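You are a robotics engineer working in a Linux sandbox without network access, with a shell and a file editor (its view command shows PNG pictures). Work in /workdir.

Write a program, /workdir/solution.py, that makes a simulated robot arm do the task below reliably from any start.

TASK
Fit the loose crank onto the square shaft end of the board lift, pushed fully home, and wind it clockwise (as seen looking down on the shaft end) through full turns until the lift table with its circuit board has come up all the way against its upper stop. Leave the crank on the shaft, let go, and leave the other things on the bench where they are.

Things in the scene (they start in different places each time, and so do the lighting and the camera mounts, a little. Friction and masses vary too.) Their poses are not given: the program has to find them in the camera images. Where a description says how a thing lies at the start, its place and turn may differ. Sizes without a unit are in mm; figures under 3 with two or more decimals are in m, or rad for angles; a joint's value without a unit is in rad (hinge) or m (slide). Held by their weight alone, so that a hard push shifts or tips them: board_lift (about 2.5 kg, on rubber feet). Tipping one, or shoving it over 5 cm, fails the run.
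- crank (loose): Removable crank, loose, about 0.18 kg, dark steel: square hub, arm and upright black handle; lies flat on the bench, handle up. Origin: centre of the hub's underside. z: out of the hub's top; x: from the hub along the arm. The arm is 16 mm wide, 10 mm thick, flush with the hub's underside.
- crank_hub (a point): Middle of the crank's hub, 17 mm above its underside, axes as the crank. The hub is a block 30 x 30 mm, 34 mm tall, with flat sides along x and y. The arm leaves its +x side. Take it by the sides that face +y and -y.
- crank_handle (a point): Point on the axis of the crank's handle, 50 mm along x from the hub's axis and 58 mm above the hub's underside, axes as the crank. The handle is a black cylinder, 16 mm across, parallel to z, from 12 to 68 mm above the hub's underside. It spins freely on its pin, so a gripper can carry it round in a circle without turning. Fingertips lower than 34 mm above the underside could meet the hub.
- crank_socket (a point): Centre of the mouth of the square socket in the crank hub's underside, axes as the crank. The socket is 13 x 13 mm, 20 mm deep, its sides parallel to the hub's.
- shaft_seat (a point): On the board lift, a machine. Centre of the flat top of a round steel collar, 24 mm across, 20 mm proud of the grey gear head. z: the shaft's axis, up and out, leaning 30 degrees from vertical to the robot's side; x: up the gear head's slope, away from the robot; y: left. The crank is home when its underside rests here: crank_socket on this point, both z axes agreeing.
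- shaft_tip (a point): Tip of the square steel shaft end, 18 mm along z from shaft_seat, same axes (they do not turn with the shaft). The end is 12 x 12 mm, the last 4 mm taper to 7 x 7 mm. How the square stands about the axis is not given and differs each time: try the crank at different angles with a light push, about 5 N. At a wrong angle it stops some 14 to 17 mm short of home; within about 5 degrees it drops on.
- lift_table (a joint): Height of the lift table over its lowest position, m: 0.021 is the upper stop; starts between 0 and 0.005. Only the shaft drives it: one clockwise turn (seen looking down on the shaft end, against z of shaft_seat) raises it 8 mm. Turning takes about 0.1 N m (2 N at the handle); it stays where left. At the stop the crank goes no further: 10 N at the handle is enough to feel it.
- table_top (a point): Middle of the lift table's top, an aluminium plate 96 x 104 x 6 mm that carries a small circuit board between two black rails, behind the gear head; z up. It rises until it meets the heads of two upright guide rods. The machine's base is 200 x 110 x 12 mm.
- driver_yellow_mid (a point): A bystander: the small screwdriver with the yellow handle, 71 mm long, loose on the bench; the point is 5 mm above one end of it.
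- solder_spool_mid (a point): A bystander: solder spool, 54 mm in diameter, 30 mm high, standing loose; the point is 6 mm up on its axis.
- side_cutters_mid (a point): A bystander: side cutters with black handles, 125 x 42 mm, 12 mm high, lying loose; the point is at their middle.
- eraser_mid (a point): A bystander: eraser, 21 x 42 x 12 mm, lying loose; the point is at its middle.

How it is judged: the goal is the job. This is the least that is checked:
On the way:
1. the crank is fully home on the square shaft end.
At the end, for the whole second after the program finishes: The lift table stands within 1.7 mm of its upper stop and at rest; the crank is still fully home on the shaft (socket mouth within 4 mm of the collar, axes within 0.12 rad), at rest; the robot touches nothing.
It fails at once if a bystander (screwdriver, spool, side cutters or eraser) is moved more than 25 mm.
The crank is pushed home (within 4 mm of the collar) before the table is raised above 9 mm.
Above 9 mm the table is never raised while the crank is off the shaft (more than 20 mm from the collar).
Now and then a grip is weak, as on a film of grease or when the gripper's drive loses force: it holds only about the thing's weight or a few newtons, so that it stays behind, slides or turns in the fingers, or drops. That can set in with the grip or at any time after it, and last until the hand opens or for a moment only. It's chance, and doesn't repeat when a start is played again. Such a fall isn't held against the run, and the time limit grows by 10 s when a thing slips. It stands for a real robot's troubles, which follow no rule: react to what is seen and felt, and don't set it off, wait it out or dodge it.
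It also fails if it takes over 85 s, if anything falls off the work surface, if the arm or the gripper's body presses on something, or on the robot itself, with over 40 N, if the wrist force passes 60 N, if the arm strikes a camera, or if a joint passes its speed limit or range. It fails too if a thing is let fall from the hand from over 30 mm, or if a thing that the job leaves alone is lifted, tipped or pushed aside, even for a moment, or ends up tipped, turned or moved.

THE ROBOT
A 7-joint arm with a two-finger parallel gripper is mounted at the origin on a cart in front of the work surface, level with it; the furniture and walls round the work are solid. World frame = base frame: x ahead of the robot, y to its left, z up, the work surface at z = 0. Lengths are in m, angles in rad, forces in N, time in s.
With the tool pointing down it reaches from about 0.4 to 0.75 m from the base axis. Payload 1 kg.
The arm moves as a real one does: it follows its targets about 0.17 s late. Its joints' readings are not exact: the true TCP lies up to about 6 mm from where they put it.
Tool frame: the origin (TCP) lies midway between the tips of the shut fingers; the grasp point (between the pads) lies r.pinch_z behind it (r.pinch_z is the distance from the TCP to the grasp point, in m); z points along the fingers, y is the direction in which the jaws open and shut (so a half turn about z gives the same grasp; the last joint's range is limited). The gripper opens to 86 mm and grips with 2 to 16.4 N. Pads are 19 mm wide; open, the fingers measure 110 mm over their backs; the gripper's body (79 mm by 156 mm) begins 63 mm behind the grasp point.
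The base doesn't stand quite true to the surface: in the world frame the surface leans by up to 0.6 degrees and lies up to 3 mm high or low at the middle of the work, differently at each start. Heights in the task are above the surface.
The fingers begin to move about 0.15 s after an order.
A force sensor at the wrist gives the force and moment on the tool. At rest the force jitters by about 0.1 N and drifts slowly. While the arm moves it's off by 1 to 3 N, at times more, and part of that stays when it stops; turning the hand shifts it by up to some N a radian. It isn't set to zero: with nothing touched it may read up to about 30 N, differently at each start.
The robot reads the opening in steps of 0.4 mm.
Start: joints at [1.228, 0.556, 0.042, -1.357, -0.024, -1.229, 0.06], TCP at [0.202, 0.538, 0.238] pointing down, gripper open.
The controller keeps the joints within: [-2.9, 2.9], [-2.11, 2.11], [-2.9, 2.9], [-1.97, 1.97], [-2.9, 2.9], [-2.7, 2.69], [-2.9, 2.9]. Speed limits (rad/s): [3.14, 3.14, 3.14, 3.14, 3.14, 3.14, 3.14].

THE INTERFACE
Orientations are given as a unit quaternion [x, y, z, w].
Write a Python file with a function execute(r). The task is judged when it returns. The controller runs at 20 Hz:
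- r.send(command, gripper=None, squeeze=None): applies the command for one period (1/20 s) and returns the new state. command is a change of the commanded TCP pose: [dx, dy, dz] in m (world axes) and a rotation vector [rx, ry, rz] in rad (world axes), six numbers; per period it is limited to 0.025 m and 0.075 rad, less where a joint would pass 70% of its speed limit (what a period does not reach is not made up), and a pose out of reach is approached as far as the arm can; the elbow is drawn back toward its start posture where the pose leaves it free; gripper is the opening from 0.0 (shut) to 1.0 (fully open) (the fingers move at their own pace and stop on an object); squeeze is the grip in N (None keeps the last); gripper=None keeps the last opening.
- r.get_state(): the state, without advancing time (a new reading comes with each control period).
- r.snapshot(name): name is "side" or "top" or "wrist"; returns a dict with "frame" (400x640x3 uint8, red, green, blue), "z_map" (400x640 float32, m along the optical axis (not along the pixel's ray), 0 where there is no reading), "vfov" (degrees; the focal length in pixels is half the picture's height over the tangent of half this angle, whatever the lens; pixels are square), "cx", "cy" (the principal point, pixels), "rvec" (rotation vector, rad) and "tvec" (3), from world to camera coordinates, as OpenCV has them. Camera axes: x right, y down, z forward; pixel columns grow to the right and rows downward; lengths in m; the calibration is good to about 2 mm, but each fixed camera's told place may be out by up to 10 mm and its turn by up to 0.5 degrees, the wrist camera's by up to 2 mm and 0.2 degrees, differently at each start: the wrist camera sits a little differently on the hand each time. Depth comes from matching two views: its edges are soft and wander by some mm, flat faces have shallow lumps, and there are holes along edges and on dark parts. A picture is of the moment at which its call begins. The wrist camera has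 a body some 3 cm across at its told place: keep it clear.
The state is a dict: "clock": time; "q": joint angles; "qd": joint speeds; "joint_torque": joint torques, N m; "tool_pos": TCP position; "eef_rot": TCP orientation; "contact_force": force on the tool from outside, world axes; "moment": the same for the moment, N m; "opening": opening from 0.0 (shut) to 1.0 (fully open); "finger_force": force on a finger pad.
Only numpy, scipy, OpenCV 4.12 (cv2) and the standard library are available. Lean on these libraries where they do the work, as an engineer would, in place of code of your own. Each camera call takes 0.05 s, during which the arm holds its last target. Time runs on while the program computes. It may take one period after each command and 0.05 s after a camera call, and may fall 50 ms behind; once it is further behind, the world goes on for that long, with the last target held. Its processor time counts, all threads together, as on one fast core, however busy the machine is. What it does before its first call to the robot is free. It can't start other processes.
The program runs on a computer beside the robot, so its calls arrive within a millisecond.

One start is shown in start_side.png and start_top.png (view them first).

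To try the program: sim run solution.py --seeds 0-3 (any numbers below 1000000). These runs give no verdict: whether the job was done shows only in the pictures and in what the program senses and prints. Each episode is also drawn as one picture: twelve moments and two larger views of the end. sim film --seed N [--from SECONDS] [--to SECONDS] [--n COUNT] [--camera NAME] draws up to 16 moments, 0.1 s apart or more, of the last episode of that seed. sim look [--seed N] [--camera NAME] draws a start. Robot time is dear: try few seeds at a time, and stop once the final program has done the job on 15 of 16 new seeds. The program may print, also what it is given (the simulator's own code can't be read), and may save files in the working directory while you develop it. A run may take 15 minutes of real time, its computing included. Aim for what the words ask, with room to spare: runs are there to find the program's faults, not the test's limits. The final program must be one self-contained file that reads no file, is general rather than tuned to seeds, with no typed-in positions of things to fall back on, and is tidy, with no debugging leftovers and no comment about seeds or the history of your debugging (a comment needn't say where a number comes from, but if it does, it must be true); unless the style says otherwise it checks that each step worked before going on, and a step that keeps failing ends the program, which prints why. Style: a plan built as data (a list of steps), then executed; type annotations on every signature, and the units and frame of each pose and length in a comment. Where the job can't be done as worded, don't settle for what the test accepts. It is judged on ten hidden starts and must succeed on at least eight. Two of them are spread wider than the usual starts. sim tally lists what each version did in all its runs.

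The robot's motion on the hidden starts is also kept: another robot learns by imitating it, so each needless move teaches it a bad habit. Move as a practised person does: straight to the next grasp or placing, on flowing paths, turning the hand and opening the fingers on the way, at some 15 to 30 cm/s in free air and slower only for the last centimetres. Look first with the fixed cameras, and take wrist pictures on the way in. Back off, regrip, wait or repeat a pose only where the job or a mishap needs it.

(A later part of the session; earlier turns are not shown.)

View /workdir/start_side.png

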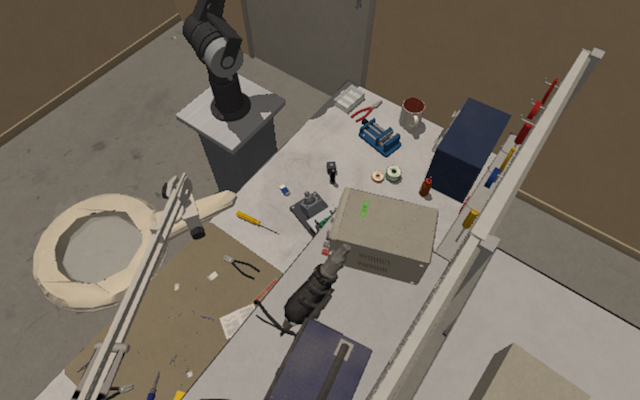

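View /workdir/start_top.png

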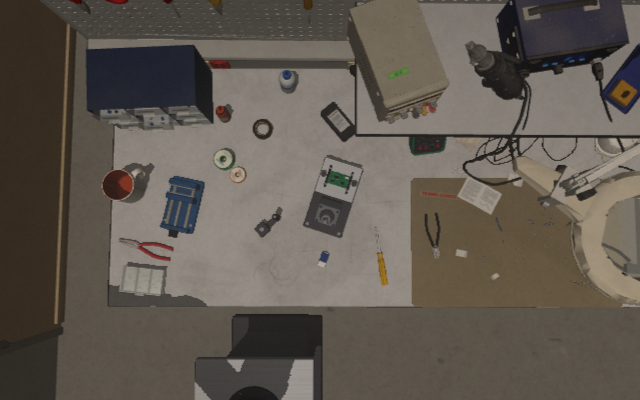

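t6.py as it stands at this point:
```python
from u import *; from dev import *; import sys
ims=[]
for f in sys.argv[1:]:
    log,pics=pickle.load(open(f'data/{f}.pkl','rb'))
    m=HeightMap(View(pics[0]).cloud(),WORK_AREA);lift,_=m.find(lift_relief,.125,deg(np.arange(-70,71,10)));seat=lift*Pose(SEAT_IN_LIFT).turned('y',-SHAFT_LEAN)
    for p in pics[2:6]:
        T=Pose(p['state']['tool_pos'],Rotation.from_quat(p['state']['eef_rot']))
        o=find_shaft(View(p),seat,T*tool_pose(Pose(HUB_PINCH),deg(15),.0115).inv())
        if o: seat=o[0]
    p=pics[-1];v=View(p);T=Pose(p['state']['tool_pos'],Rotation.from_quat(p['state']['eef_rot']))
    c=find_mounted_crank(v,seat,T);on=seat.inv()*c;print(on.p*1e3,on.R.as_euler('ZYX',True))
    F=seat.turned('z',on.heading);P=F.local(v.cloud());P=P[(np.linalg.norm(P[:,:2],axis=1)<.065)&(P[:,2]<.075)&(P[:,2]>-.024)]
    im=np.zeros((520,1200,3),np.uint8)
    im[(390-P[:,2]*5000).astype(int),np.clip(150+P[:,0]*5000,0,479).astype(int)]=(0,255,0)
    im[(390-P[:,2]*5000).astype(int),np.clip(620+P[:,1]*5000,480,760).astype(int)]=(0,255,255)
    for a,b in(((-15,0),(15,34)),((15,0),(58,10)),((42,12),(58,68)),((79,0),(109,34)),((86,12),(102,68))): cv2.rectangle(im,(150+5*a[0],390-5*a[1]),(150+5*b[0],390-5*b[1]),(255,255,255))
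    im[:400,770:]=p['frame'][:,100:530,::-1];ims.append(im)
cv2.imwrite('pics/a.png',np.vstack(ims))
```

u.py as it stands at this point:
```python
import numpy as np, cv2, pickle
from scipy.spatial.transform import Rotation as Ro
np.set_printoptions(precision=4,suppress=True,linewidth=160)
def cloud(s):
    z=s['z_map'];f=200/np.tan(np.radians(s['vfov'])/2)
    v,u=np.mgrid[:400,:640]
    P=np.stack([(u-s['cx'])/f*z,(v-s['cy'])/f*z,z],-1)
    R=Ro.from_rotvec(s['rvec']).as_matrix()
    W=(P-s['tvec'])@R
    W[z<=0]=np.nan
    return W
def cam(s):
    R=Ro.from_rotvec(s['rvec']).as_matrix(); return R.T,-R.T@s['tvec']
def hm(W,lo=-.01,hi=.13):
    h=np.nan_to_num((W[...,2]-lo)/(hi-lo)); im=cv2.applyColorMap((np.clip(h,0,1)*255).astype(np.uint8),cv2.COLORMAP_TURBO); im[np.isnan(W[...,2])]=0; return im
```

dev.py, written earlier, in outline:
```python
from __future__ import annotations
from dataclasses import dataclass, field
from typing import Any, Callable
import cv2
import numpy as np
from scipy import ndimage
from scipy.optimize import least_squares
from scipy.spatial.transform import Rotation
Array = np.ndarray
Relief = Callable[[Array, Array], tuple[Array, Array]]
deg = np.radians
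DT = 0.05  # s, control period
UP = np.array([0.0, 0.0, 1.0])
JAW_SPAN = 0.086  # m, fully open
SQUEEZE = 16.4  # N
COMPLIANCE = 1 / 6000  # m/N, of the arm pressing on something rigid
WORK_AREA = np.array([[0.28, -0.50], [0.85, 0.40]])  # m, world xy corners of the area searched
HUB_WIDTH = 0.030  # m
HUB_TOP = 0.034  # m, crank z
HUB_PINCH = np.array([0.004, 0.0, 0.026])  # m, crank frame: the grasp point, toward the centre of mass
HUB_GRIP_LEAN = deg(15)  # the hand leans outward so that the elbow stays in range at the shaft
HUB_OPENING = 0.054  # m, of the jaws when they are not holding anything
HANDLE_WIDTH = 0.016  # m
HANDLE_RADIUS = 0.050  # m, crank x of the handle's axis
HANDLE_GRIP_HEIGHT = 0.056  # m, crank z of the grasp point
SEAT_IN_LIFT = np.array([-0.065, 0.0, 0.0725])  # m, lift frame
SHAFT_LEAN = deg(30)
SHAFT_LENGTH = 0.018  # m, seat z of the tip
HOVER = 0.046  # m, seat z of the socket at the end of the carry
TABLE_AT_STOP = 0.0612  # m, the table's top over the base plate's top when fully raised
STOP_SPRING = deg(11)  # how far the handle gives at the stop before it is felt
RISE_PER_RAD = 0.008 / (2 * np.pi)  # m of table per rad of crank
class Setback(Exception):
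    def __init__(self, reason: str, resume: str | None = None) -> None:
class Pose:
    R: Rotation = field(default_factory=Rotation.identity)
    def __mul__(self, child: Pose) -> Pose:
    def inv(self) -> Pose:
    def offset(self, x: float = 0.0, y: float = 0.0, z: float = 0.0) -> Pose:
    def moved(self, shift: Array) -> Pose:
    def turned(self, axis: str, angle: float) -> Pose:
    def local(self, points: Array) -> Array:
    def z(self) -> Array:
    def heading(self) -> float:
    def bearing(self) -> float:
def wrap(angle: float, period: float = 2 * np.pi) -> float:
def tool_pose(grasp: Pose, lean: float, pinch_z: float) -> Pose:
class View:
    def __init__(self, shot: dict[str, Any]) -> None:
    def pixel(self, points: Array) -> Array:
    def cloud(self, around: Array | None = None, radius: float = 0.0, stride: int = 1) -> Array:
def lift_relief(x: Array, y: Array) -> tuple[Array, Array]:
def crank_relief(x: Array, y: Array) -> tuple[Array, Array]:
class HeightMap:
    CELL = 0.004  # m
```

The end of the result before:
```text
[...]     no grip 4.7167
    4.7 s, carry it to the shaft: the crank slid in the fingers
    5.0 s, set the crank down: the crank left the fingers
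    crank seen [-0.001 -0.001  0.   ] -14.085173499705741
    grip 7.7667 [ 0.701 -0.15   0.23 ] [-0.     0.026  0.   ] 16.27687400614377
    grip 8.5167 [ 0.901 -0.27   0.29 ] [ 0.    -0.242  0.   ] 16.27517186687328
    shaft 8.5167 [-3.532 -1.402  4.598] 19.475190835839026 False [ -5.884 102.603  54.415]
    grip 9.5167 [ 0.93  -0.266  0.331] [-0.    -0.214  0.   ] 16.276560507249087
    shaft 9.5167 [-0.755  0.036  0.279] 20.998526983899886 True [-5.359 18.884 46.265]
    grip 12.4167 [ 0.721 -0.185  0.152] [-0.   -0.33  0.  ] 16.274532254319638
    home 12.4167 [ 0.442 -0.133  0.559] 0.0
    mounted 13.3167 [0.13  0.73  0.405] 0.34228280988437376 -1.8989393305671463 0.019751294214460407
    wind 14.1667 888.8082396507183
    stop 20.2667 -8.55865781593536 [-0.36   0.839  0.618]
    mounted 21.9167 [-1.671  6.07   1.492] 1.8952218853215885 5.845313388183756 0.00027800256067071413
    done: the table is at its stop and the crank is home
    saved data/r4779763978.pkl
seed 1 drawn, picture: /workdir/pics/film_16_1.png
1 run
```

```bash
cd /workdir; sim film --seed 3 --from 7 --to 15 --n 16 --camera wrist; python3 t6.py r4748950640 r4779763978;  grep -E "^ +W" out.txt | awk 'NR%3==0'
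```

View /workdir/pics/film_14_3.png

View /workdir/pics/a.png

```text
picture: /workdir/pics/part_1_3.png
[0.5556 0.2062 0.6057] [-137.2011    4.9294    1.2939]
[  0.3602 -12.1706   8.9614] [-142.1548    0.8459    1.5284]
      W 14.2667 886 0.6 50.6 57.5 [0.6 0.2 2.4] 15.5 -1.66 [0. 0. 0.]
      W 14.4167 876 1.5 51.3 57.0 [ 1.5 -0.3  3.2] 15.5 -1.65 [0. 0. 0.]
      W 14.5667 858 2.4 51.0 57.4 [3.1 0.9 3.6] 15.5 -1.62 [0. 0. 0.]
      W 14.7167 832 3.3 51.1 57.3 [2.4 1.5 5.1] 15.5 -1.58 [ 0. -0.  0.]
      W 14.8667 804 3.3 50.8 57.5 [1.6 1.6 5.5] 15.5 -1.53 [ 0.  -0.   0.1]
      W 15.0167 775 3.3 50.9 57.3 [0.7 0.9 6.2] 15.5 -1.49 [ 0.  -0.   0.1]
      W 15.1667 747 3.3 51.4 56.8 [ 1.1 -1.4  5.7] 15.5 -1.5 [ 0.  -0.   0.3]
      W 15.3167 719 3.3 52.6 55.4 [ 0.8 -0.4  7.8] 15.9 -1.55 [ 0.  -0.   0.4]
      W 15.4667 690 3.3 52.9 55.0 [1.5 2.3 6.2] 15.5 -1.63 [ 0.  -0.   0.7]
      W 15.6167 662 3.3 52.2 55.6 [2.  4.6 4.2] 15.5 -1.69 [-0.  -0.   0.7]
      W 15.7667 634 3.3 51.1 56.0 [2.2 6.4 3.9] 15.5 -1.74 [-0.2 -0.   0.7]
      W 15.9167 605 3.3 50.4 55.8 [3.2 5.7 8.9] 15.5 -1.75 [-0.5  0.1  0.8]
      W 16.0667 577 3.3 50.2 55.2 [ 5.4  5.7 11.1] 15.5 -1.72 [-0.6  0.3  1.2]
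      W 16.2167 548 3.3 49.1 56.1 [4.8 6.1 4.1] 15.5 -1.66 [-0.6  0.5  1.5]
      W 16.3667 520 3.3 49.4 56.0 [4.  3.8 4.4] 15.5 -1.58 [-0.5  0.8  1.5]
      W 16.5167 492 3.3 49.8 56.0 [3.2 1.8 4.5] 15.5 -1.51 [-0.4  0.8  1.6]
      W 16.6667 463 3.3 50.0 56.2 [1.6 1.9 4.3] 15.5 -1.46 [-0.4  0.8  1.6]
      W 16.8167 435 3.3 49.9 56.7 [1.7 0.8 2.1] 15.5 -1.45 [-0.4  0.8  1.6]
      W 16.9667 407 3.3 50.2 56.9 [1.5 0.1 2.4] 15.5 -1.47 [-0.4  0.8  1.6]
      W 17.1167 378 3.3 51.5 55.4 [ 0.6 -0.8  6. ] 15.5 -1.52 [-0.4  0.8  1.6]
      W 17.2667 350 3.3 51.9 54.8 [ 1.4 -0.2  5. ] 15.5 -1.6 [-0.4  0.8  1.7]
      W 17.4167 322 3.3 51.9 54.8 [ 1.8 -0.7  0.9] 15.5 -1.67 [-0.4  0.8  1.7]
      W 17.5667 293 3.3 51.2 54.9 [1.9 2.3 0.6] 15.5 -1.73 [-0.4  0.8  1.7]
      W 17.7167 265 3.3 50.0 55.3 [1.7 2.4 0.2] 15.5 -1.76 [-0.5  0.8  1.7]
      W 17.8667 236 3.3 50.2 54.8 [ 2.8 -0.3  2.1] 15.5 -1.76 [-0.5  0.8  1.7]
      W 18.0167 208 3.3 49.6 55.3 [4.  0.8 1.8] 15.5 -1.72 [-0.5  0.8  1.7]
      W 18.1667 180 3.3 48.8 56.8 [ 3.6  1.2 -2. ] 15.5 -1.65 [-0.5  0.8  1.6]
      W 18.3167 151 3.3 49.3 56.5 [3.2 2.2 0.9] 15.5 -1.58 [-0.5  0.9  1.6]
      W 18.4667 123 3.3 49.5 56.6 [2.9 3.1 4.4] 15.5 -1.51 [-0.5  0.9  1.6]
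      W 18.6167 95 3.3 49.5 56.9 [2.6 3.  3.8] 15.5 -1.47 [-0.4  0.9  1.6]
      W 18.7667 66 3.3 49.2 57.6 [1.7 0.8 1.3] 15.5 -1.46 [-0.4  0.8  1.6]
      W 18.9167 39 2.87 49.9 57.2 [1.1 0.9 1. ] 15.5 -1.49 [-0.4  0.8  1.6]
      W 19.0667 20 1.91 51.5 55.3 [-0.4  0.4  5.5] 15.5 -1.55 [-0.4  0.8  1.6]
      W 19.2167 10 0.9 51.9 54.9 [ 1.3 -1.2  4.8] 15.5 -1.6 [-0.4  0.8  1.7]
      W 19.3667 4 0.6 51.8 54.9 [ 1.4 -0.6  2.5] 15.5 -1.63 [-0.4  0.8  1.8]
      W 19.5167 -1 0.6 51.3 55.4 [ 1.2 -0.  -0.6] 15.5 -1.65 [-0.4  0.8  1.8]
      W 19.6667 -6 0.6 50.9 56.2 [ 3.5  0.2 -3.6] 15.5 -1.66 [-0.4  0.8  1.7]
      W 19.8167 -11 0.6 50.7 56.9 [ 5.9 -0.2 -5.3] 15.5 -1.68 [-0.4  0.8  1.4]
      W 19.9667 -16 0.6 50.6 57.4 [ 7.4 -0.  -5.3] 15.9 -1.69 [-0.4  0.8  1.1]
      W 20.1167 -21 0.6 50.5 58.0 [ 7.   0.4 -3.2] 15.9 -1.7 [-0.4  0.8  0.8]
      W 20.2667 -27 0.6 50.3 58.5 [ 8.2  0.4 -2.4] 15.9 -1.71 [-0.4  0.8  0.6]
```

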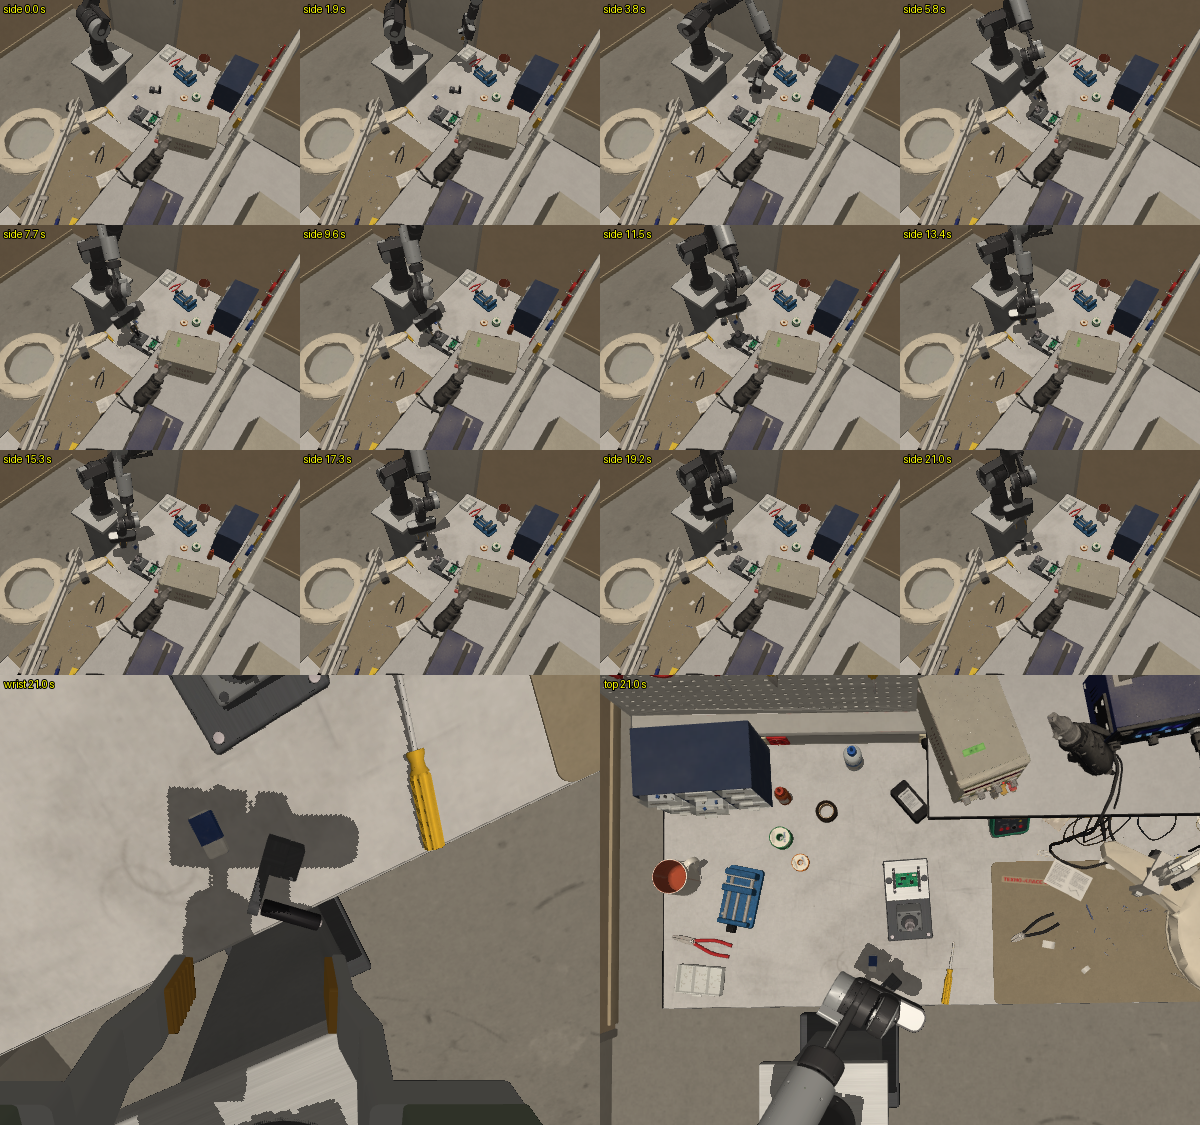

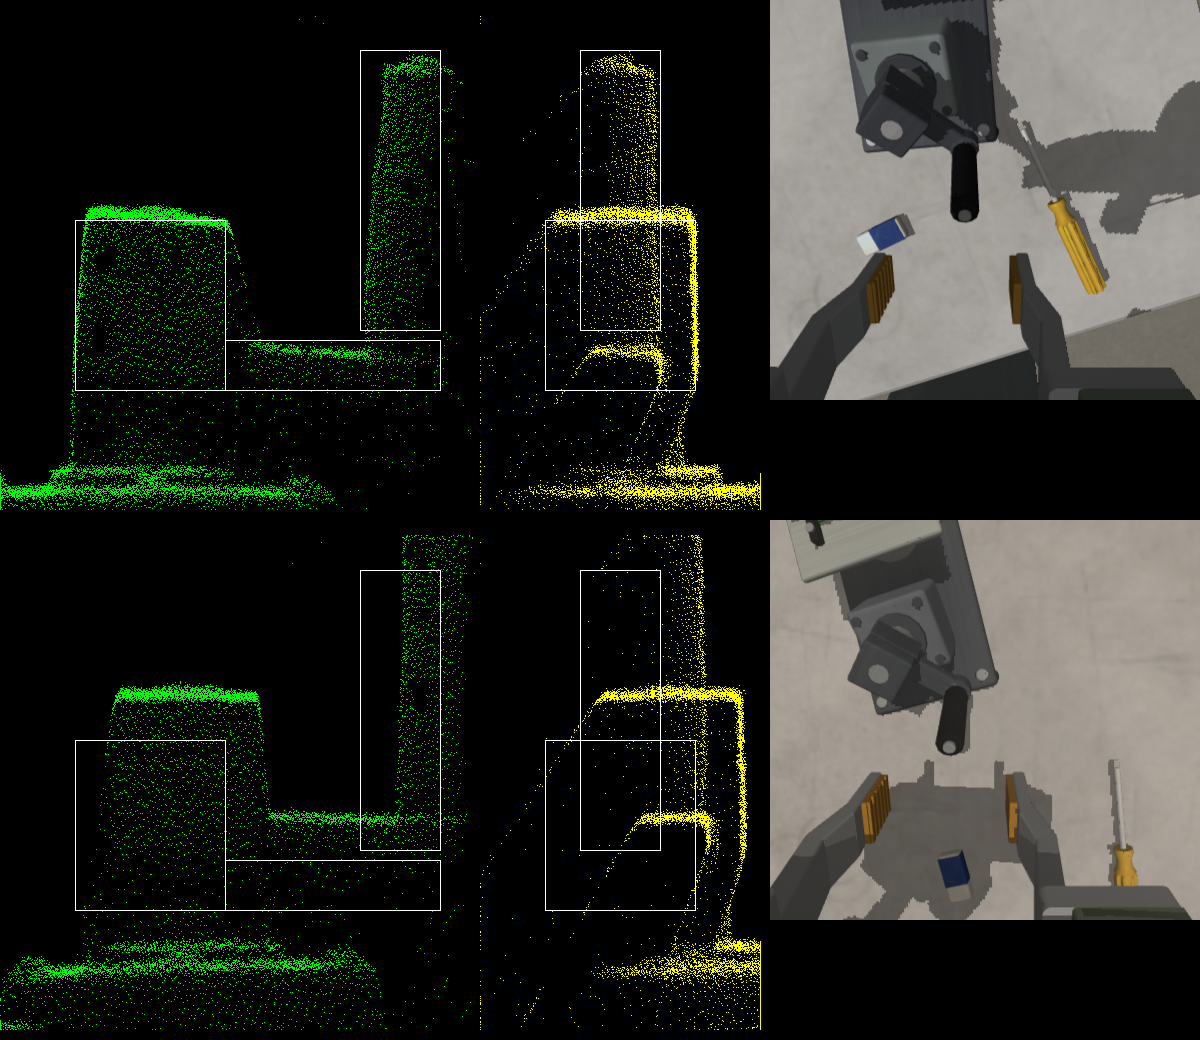

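View /workdir/pics/part_1_3.png

```bash
cd /workdir; cat > t7.py <<'E'
from u import *; from dev import *; import sys
def nrm(P):
    A=np.c_[P[:,:2],np.ones(len(P))];k=np.ones(len(P),bool)
    for _ in range(4): c=np.linalg.lstsq(A[k],P[k,2],rcond=None)[0];k=abs(A@c-P[:,2])<.0012
    return np.degrees(np.arctan(-c[:2])),k.sum()
for f in sys.argv[1:]:
    log,pics=pickle.load(open(f'data/{f}.pkl','rb'))
    m=HeightMap(View(pics[0]).cloud(),WORK_AREA);lift,_=m.find(lift_relief,.125,deg(np.arange(-70,71,10)));seat=lift*Pose(SEAT_IN_LIFT).turned('y',-SHAFT_LEAN)
    tp=lambda p:Pose(p['state']['tool_pos'],Rotation.from_quat(p['state']['eef_rot']))
    for p in pics[2:-3]:
        o=find_shaft(View(p),seat,tp(p)*tool_pose(Pose(HUB_PINCH),deg(15),.0115).inv())
        if o: seat=o[0];vs=View(p)
    p=pics[-1];v=View(p);c=find_mounted_crank(v,seat,tp(p));on=seat.inv()*c
    W=v.cloud();L=c.local(W);hub=nrm(seat.local(W[(abs(L[:,:2])<.012).all(1)&(abs(L[:,2]-.034)<.003)&(np.hypot(*L[:,:2].T)>.007)]))
    fs=[]
    for vv in (vs,v):
        P=seat.local(vv.cloud());fs.append(nrm(P[(abs(P[:,:2])<.025).all(1)&(np.hypot(*P[:,:2].T)>.022)&(abs(P[:,2]+.02)<.003)]))
    P=W[(abs(W[:,2]-lift.p[2])<.012)&(np.linalg.norm(W[:,:2]-seat.p[:2],axis=1)<.15)]
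    print(f,'head',round(np.degrees(on.heading)),'icp',np.degrees(on.z[:2]),'hubplane',hub,'face',fs,'bench',nrm(lift.local(P))[0])
E
python3 t7.py r4595309998 r4599949275 r4598586589 r4748950640 r4594972338
python3 - <<'E'
from u import *
log,pics=pickle.load(open('data/r4709789742.pkl','rb'))
f0=[s for s,*_ in log if s['clock']>7][0]
for s,*_ in log:
    if 6.5<s['clock']<9.3: print(round(s['clock'],2),(s['contact_force']-f0['contact_force']).round(1),(s['tool_pos']*1e3).round(1),s['opening']*86)
E
```

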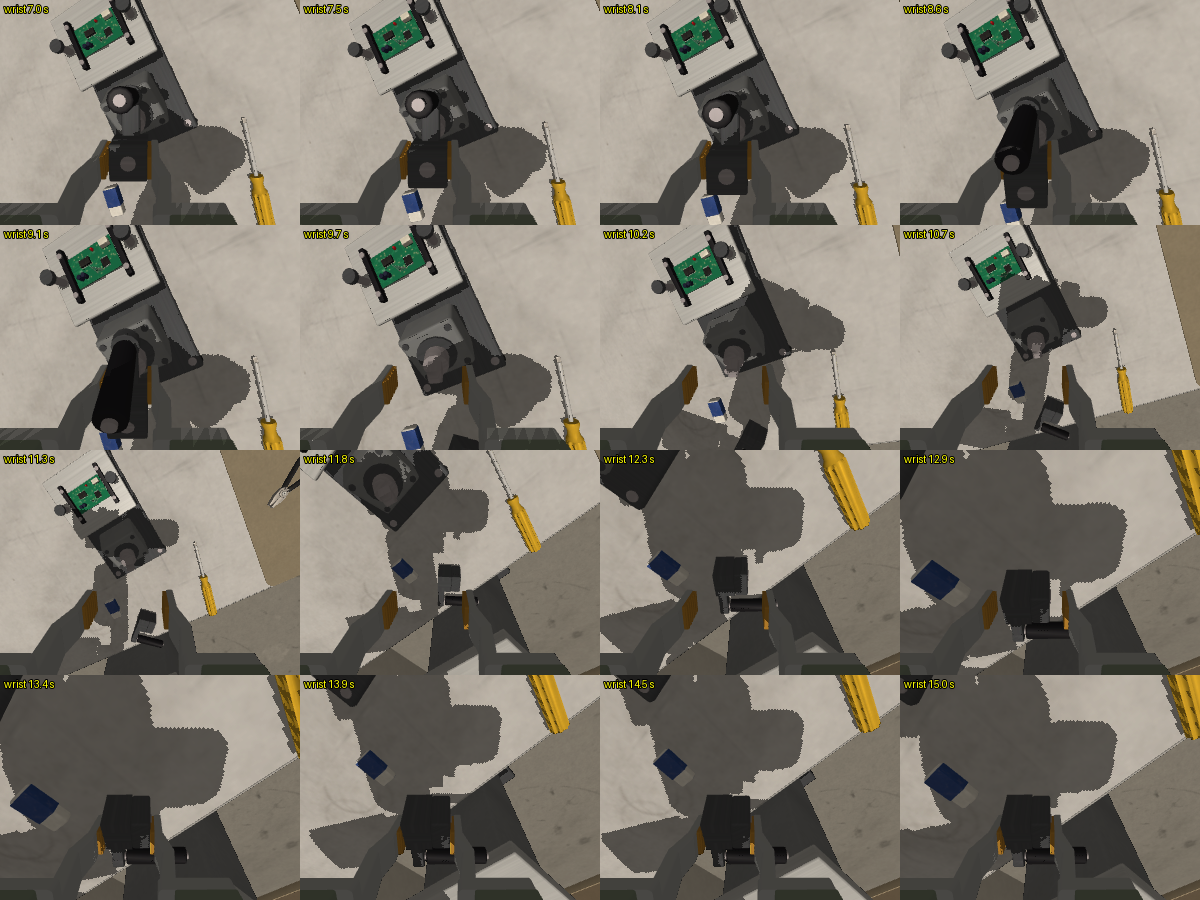

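```text
r4595309998 head -140 icp [-2.4978 -1.0872] hubplane (array([-2.6338, -1.137 ]), np.int64(1118)) face [(array([-0.2907, -0.4378]), np.int64(1520)), (array([ 0.2884, -0.1471]), np.int64(1080))] bench [-0.2814 -0.192 ]
r4599949275 head -138 icp [-4.1599 -2.1444] hubplane (array([-3.6105, -2.339 ]), np.int64(1307)) face [(array([-0.271 ,  0.1689]), np.int64(916)), (array([-0.4027,  0.4545]), np.int64(1360))] bench [-0.4187 -0.1529]
r4598586589 head 134 icp [-6.0858  3.3429] hubplane (array([-6.5438,  3.933 ]), np.int64(1195)) face [(array([-0.6121,  0.5018]), np.int64(1501)), (array([-0.8009,  0.8359]), np.int64(1423))] bench [-0.9311  0.0814]
r4748950640 head -137 icp [-4.5232 -2.2316] hubplane (array([-4.2594, -2.6346]), np.int64(1188)) face [(array([-0.2512,  0.4321]), np.int64(885)), (array([-0.4964,  0.4141]), np.int64(1266))] bench [-0.434  -0.1462]
r4594972338 head -140 icp [-1.814  -0.8741] hubplane (array([-1.3529, -0.813 ]), np.int64(1101)) face [(array([0.4725, 0.4848]), np.int64(1034)), (array([0.3616, 0.4425]), np.int64(1023))] bench [0.3568 0.1661]
6.55 [ 1.3  0.8 -5.6] [ 461.4 -223.1  121.3] 30.31816693944353
6.6 [ 2.   0.6 -4.5] [ 461.3 -224.2  118.9] 30.31816693944353
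6.65 [ 2.1  1.1 -5.3] [ 461.5 -224.7  116.7] 30.31816693944353
6.7 [ 1.6  1.1 -5.2] [ 461.6 -224.6  114.6] 30.31816693944353
6.75 [ 2.3  1.2 -4.9] [ 462.1 -224.4  112.6] 30.31816693944353
6.8 [ 2.   0.5 -5.4] [ 462.5 -224.3  110.5] 30.31816693944353
6.85 [ 1.6  0.7 -5.6] [ 462.9 -224.   108.6] 30.31816693944353
6.9 [ 0.9  0.8 -2.9] [ 463.3 -223.9  106.9] 30.31816693944353
6.95 [ 0.5  0.5 -1.8] [ 464.2 -224.8  105.9] 30.31816693944353
7.0 [ 0.8 -0.1 -0.9] [ 465.1 -225.4  104.9] 30.31816693944353
7.05 [0. 0. 0.] [ 465.9 -225.7  104.1] 30.31816693944353
7.1 [-0.4  0.3 -0.2] [ 466.3 -225.7  103.4] 30.31816693944353
7.15 [-0.2  0.1 -0.8] [ 466.9 -225.7  102.7] 30.31816693944353
7.2 [-0.5  0.1 -0.3] [ 467.6 -225.9  102.3] 30.31816693944353
7.25 [-0.2  0.1 -0.3] [ 468.1 -226.   102. ] 30.31816693944353
7.3 [-0.4  0.1 -0.4] [ 468.7 -226.2  101.8] 30.31816693944353
7.35 [-0.6  0.1 -0.2] [ 469.1 -226.3  101.5] 30.31816693944353
7.4 [-0.5  0.1 -0.4] [ 469.5 -226.4  101.2] 30.31816693944353
7.45 [-0.5  0.2 -0.1] [ 469.8 -226.4  100.9] 30.31816693944353
7.5 [-0.1  0.  -0.1] [ 470.1 -226.4  100.6] 30.31816693944353
7.55 [-0.2  0.1 -0.3] [ 470.3 -226.4  100.3] 30.31816693944353
7.6 [-0.2 -0.   0.1] [ 470.5 -226.4  100. ] 30.31816693944353
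7.65 [-0.2 -0.   0.1] [ 470.6 -226.4   99.6] 30.31816693944353
7.7 [-0.1  0.1  0.1] [ 470.7 -226.4   99.3] 30.31816693944353
7.75 [-0.1  0.2  0. ] [ 470.8 -226.3   98.9] 30.31816693944353
7.8 [-0.2 -0.1  0.1] [ 470.9 -226.3   98.6] 30.31816693944353
7.85 [-0.1  0.1  0.1] [ 471.1 -226.2   98.3] 30.31816693944353
7.9 [-0.3  0.3  0.3] [ 471.2 -226.2   97.9] 30.31816693944353
7.95 [-0.3  0.3  0.2] [ 471.3 -226.1   97.6] 30.31816693944353
8.0 [-0.5  0.1  0. ] [ 471.6 -226.1   97.1] 30.31816693944353
8.05 [-0.3 -0.2  0.1] [ 472.  -226.    96.5] 30.31816693944353
8.1 [-0.4 -0.3 -0.1] [ 472.5 -226.    95.6] 30.31816693944353
8.15 [-0.7 -0.6 -0.2] [ 473.  -225.9   94.7] 30.31816693944353
8.2 [-1.1 -1.  -0.6] [ 473.5 -225.8   93.6] 30.31816693944353
8.25 [-1.  -0.5 -0.6] [ 474.  -225.6   92.6] 30.31816693944353
8.3 [-1.1 -0.6 -0. ] [ 474.7 -225.4   91.5] 30.31816693944353
8.35 [-0.6 -0.8 -0.5] [ 475.2 -225.    90.4] 30.31816693944353
8.4 [-1.1 -1.2 -0.5] [ 475.8 -224.7   89.4] 30.31816693944353
8.45 [-1.  -0.6 -0.9] [ 476.2 -224.4   88.5] 30.31816693944353
8.5 [-1.2 -0.5 -1.1] [ 476.5 -224.2   87.9] 30.31816693944353
8.55 [-1.1 -0.4 -1.4] [ 476.8 -224.1   87.4] 30.31816693944353
8.6 [-1.2 -0.1 -1.2] [ 477.1 -224.    86.9] 30.31816693944353
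8.65 [-1.3  0.  -1.1] [ 477.4 -224.    86.6] 30.31816693944353
8.7 [-1.5 -0.  -1.4] [ 477.6 -224.    86.2] 30.31816693944353
8.75 [-1.5  0.2 -1.5] [ 477.9 -224.    85.9] 30.31816693944353
8.8 [-1.6  0.2 -1.3] [ 478.2 -224.    85.6] 30.31816693944353
8.85 [-1.6  0.1 -1.4] [ 478.5 -224.    85.3] 30.31816693944353
8.9 [-1.4  0.1 -1.7] [ 478.8 -224.    85. ] 30.31816693944353
8.95 [-1.5  0.2 -1.4] [ 479.  -224.1   84.7] 30.31816693944353
9.0 [-1.1  0.  -1.5] [ 479.3 -224.    84.3] 30.31816693944353
9.05 [-1.4  0.5 -1.5] [ 479.5 -224.1   84. ] 30.31816693944353
9.1 [-1.1  0.4 -1.2] [ 479.8 -224.1   83.7] 30.31816693944353
9.15 [-1.2  0.  -0.9] [ 480.1 -224.2   83.5] 30.31816693944353
9.25 [-1.2  0.1 -1.8] [ 480.3 -224.2   83.3] 29.957236380640637
```

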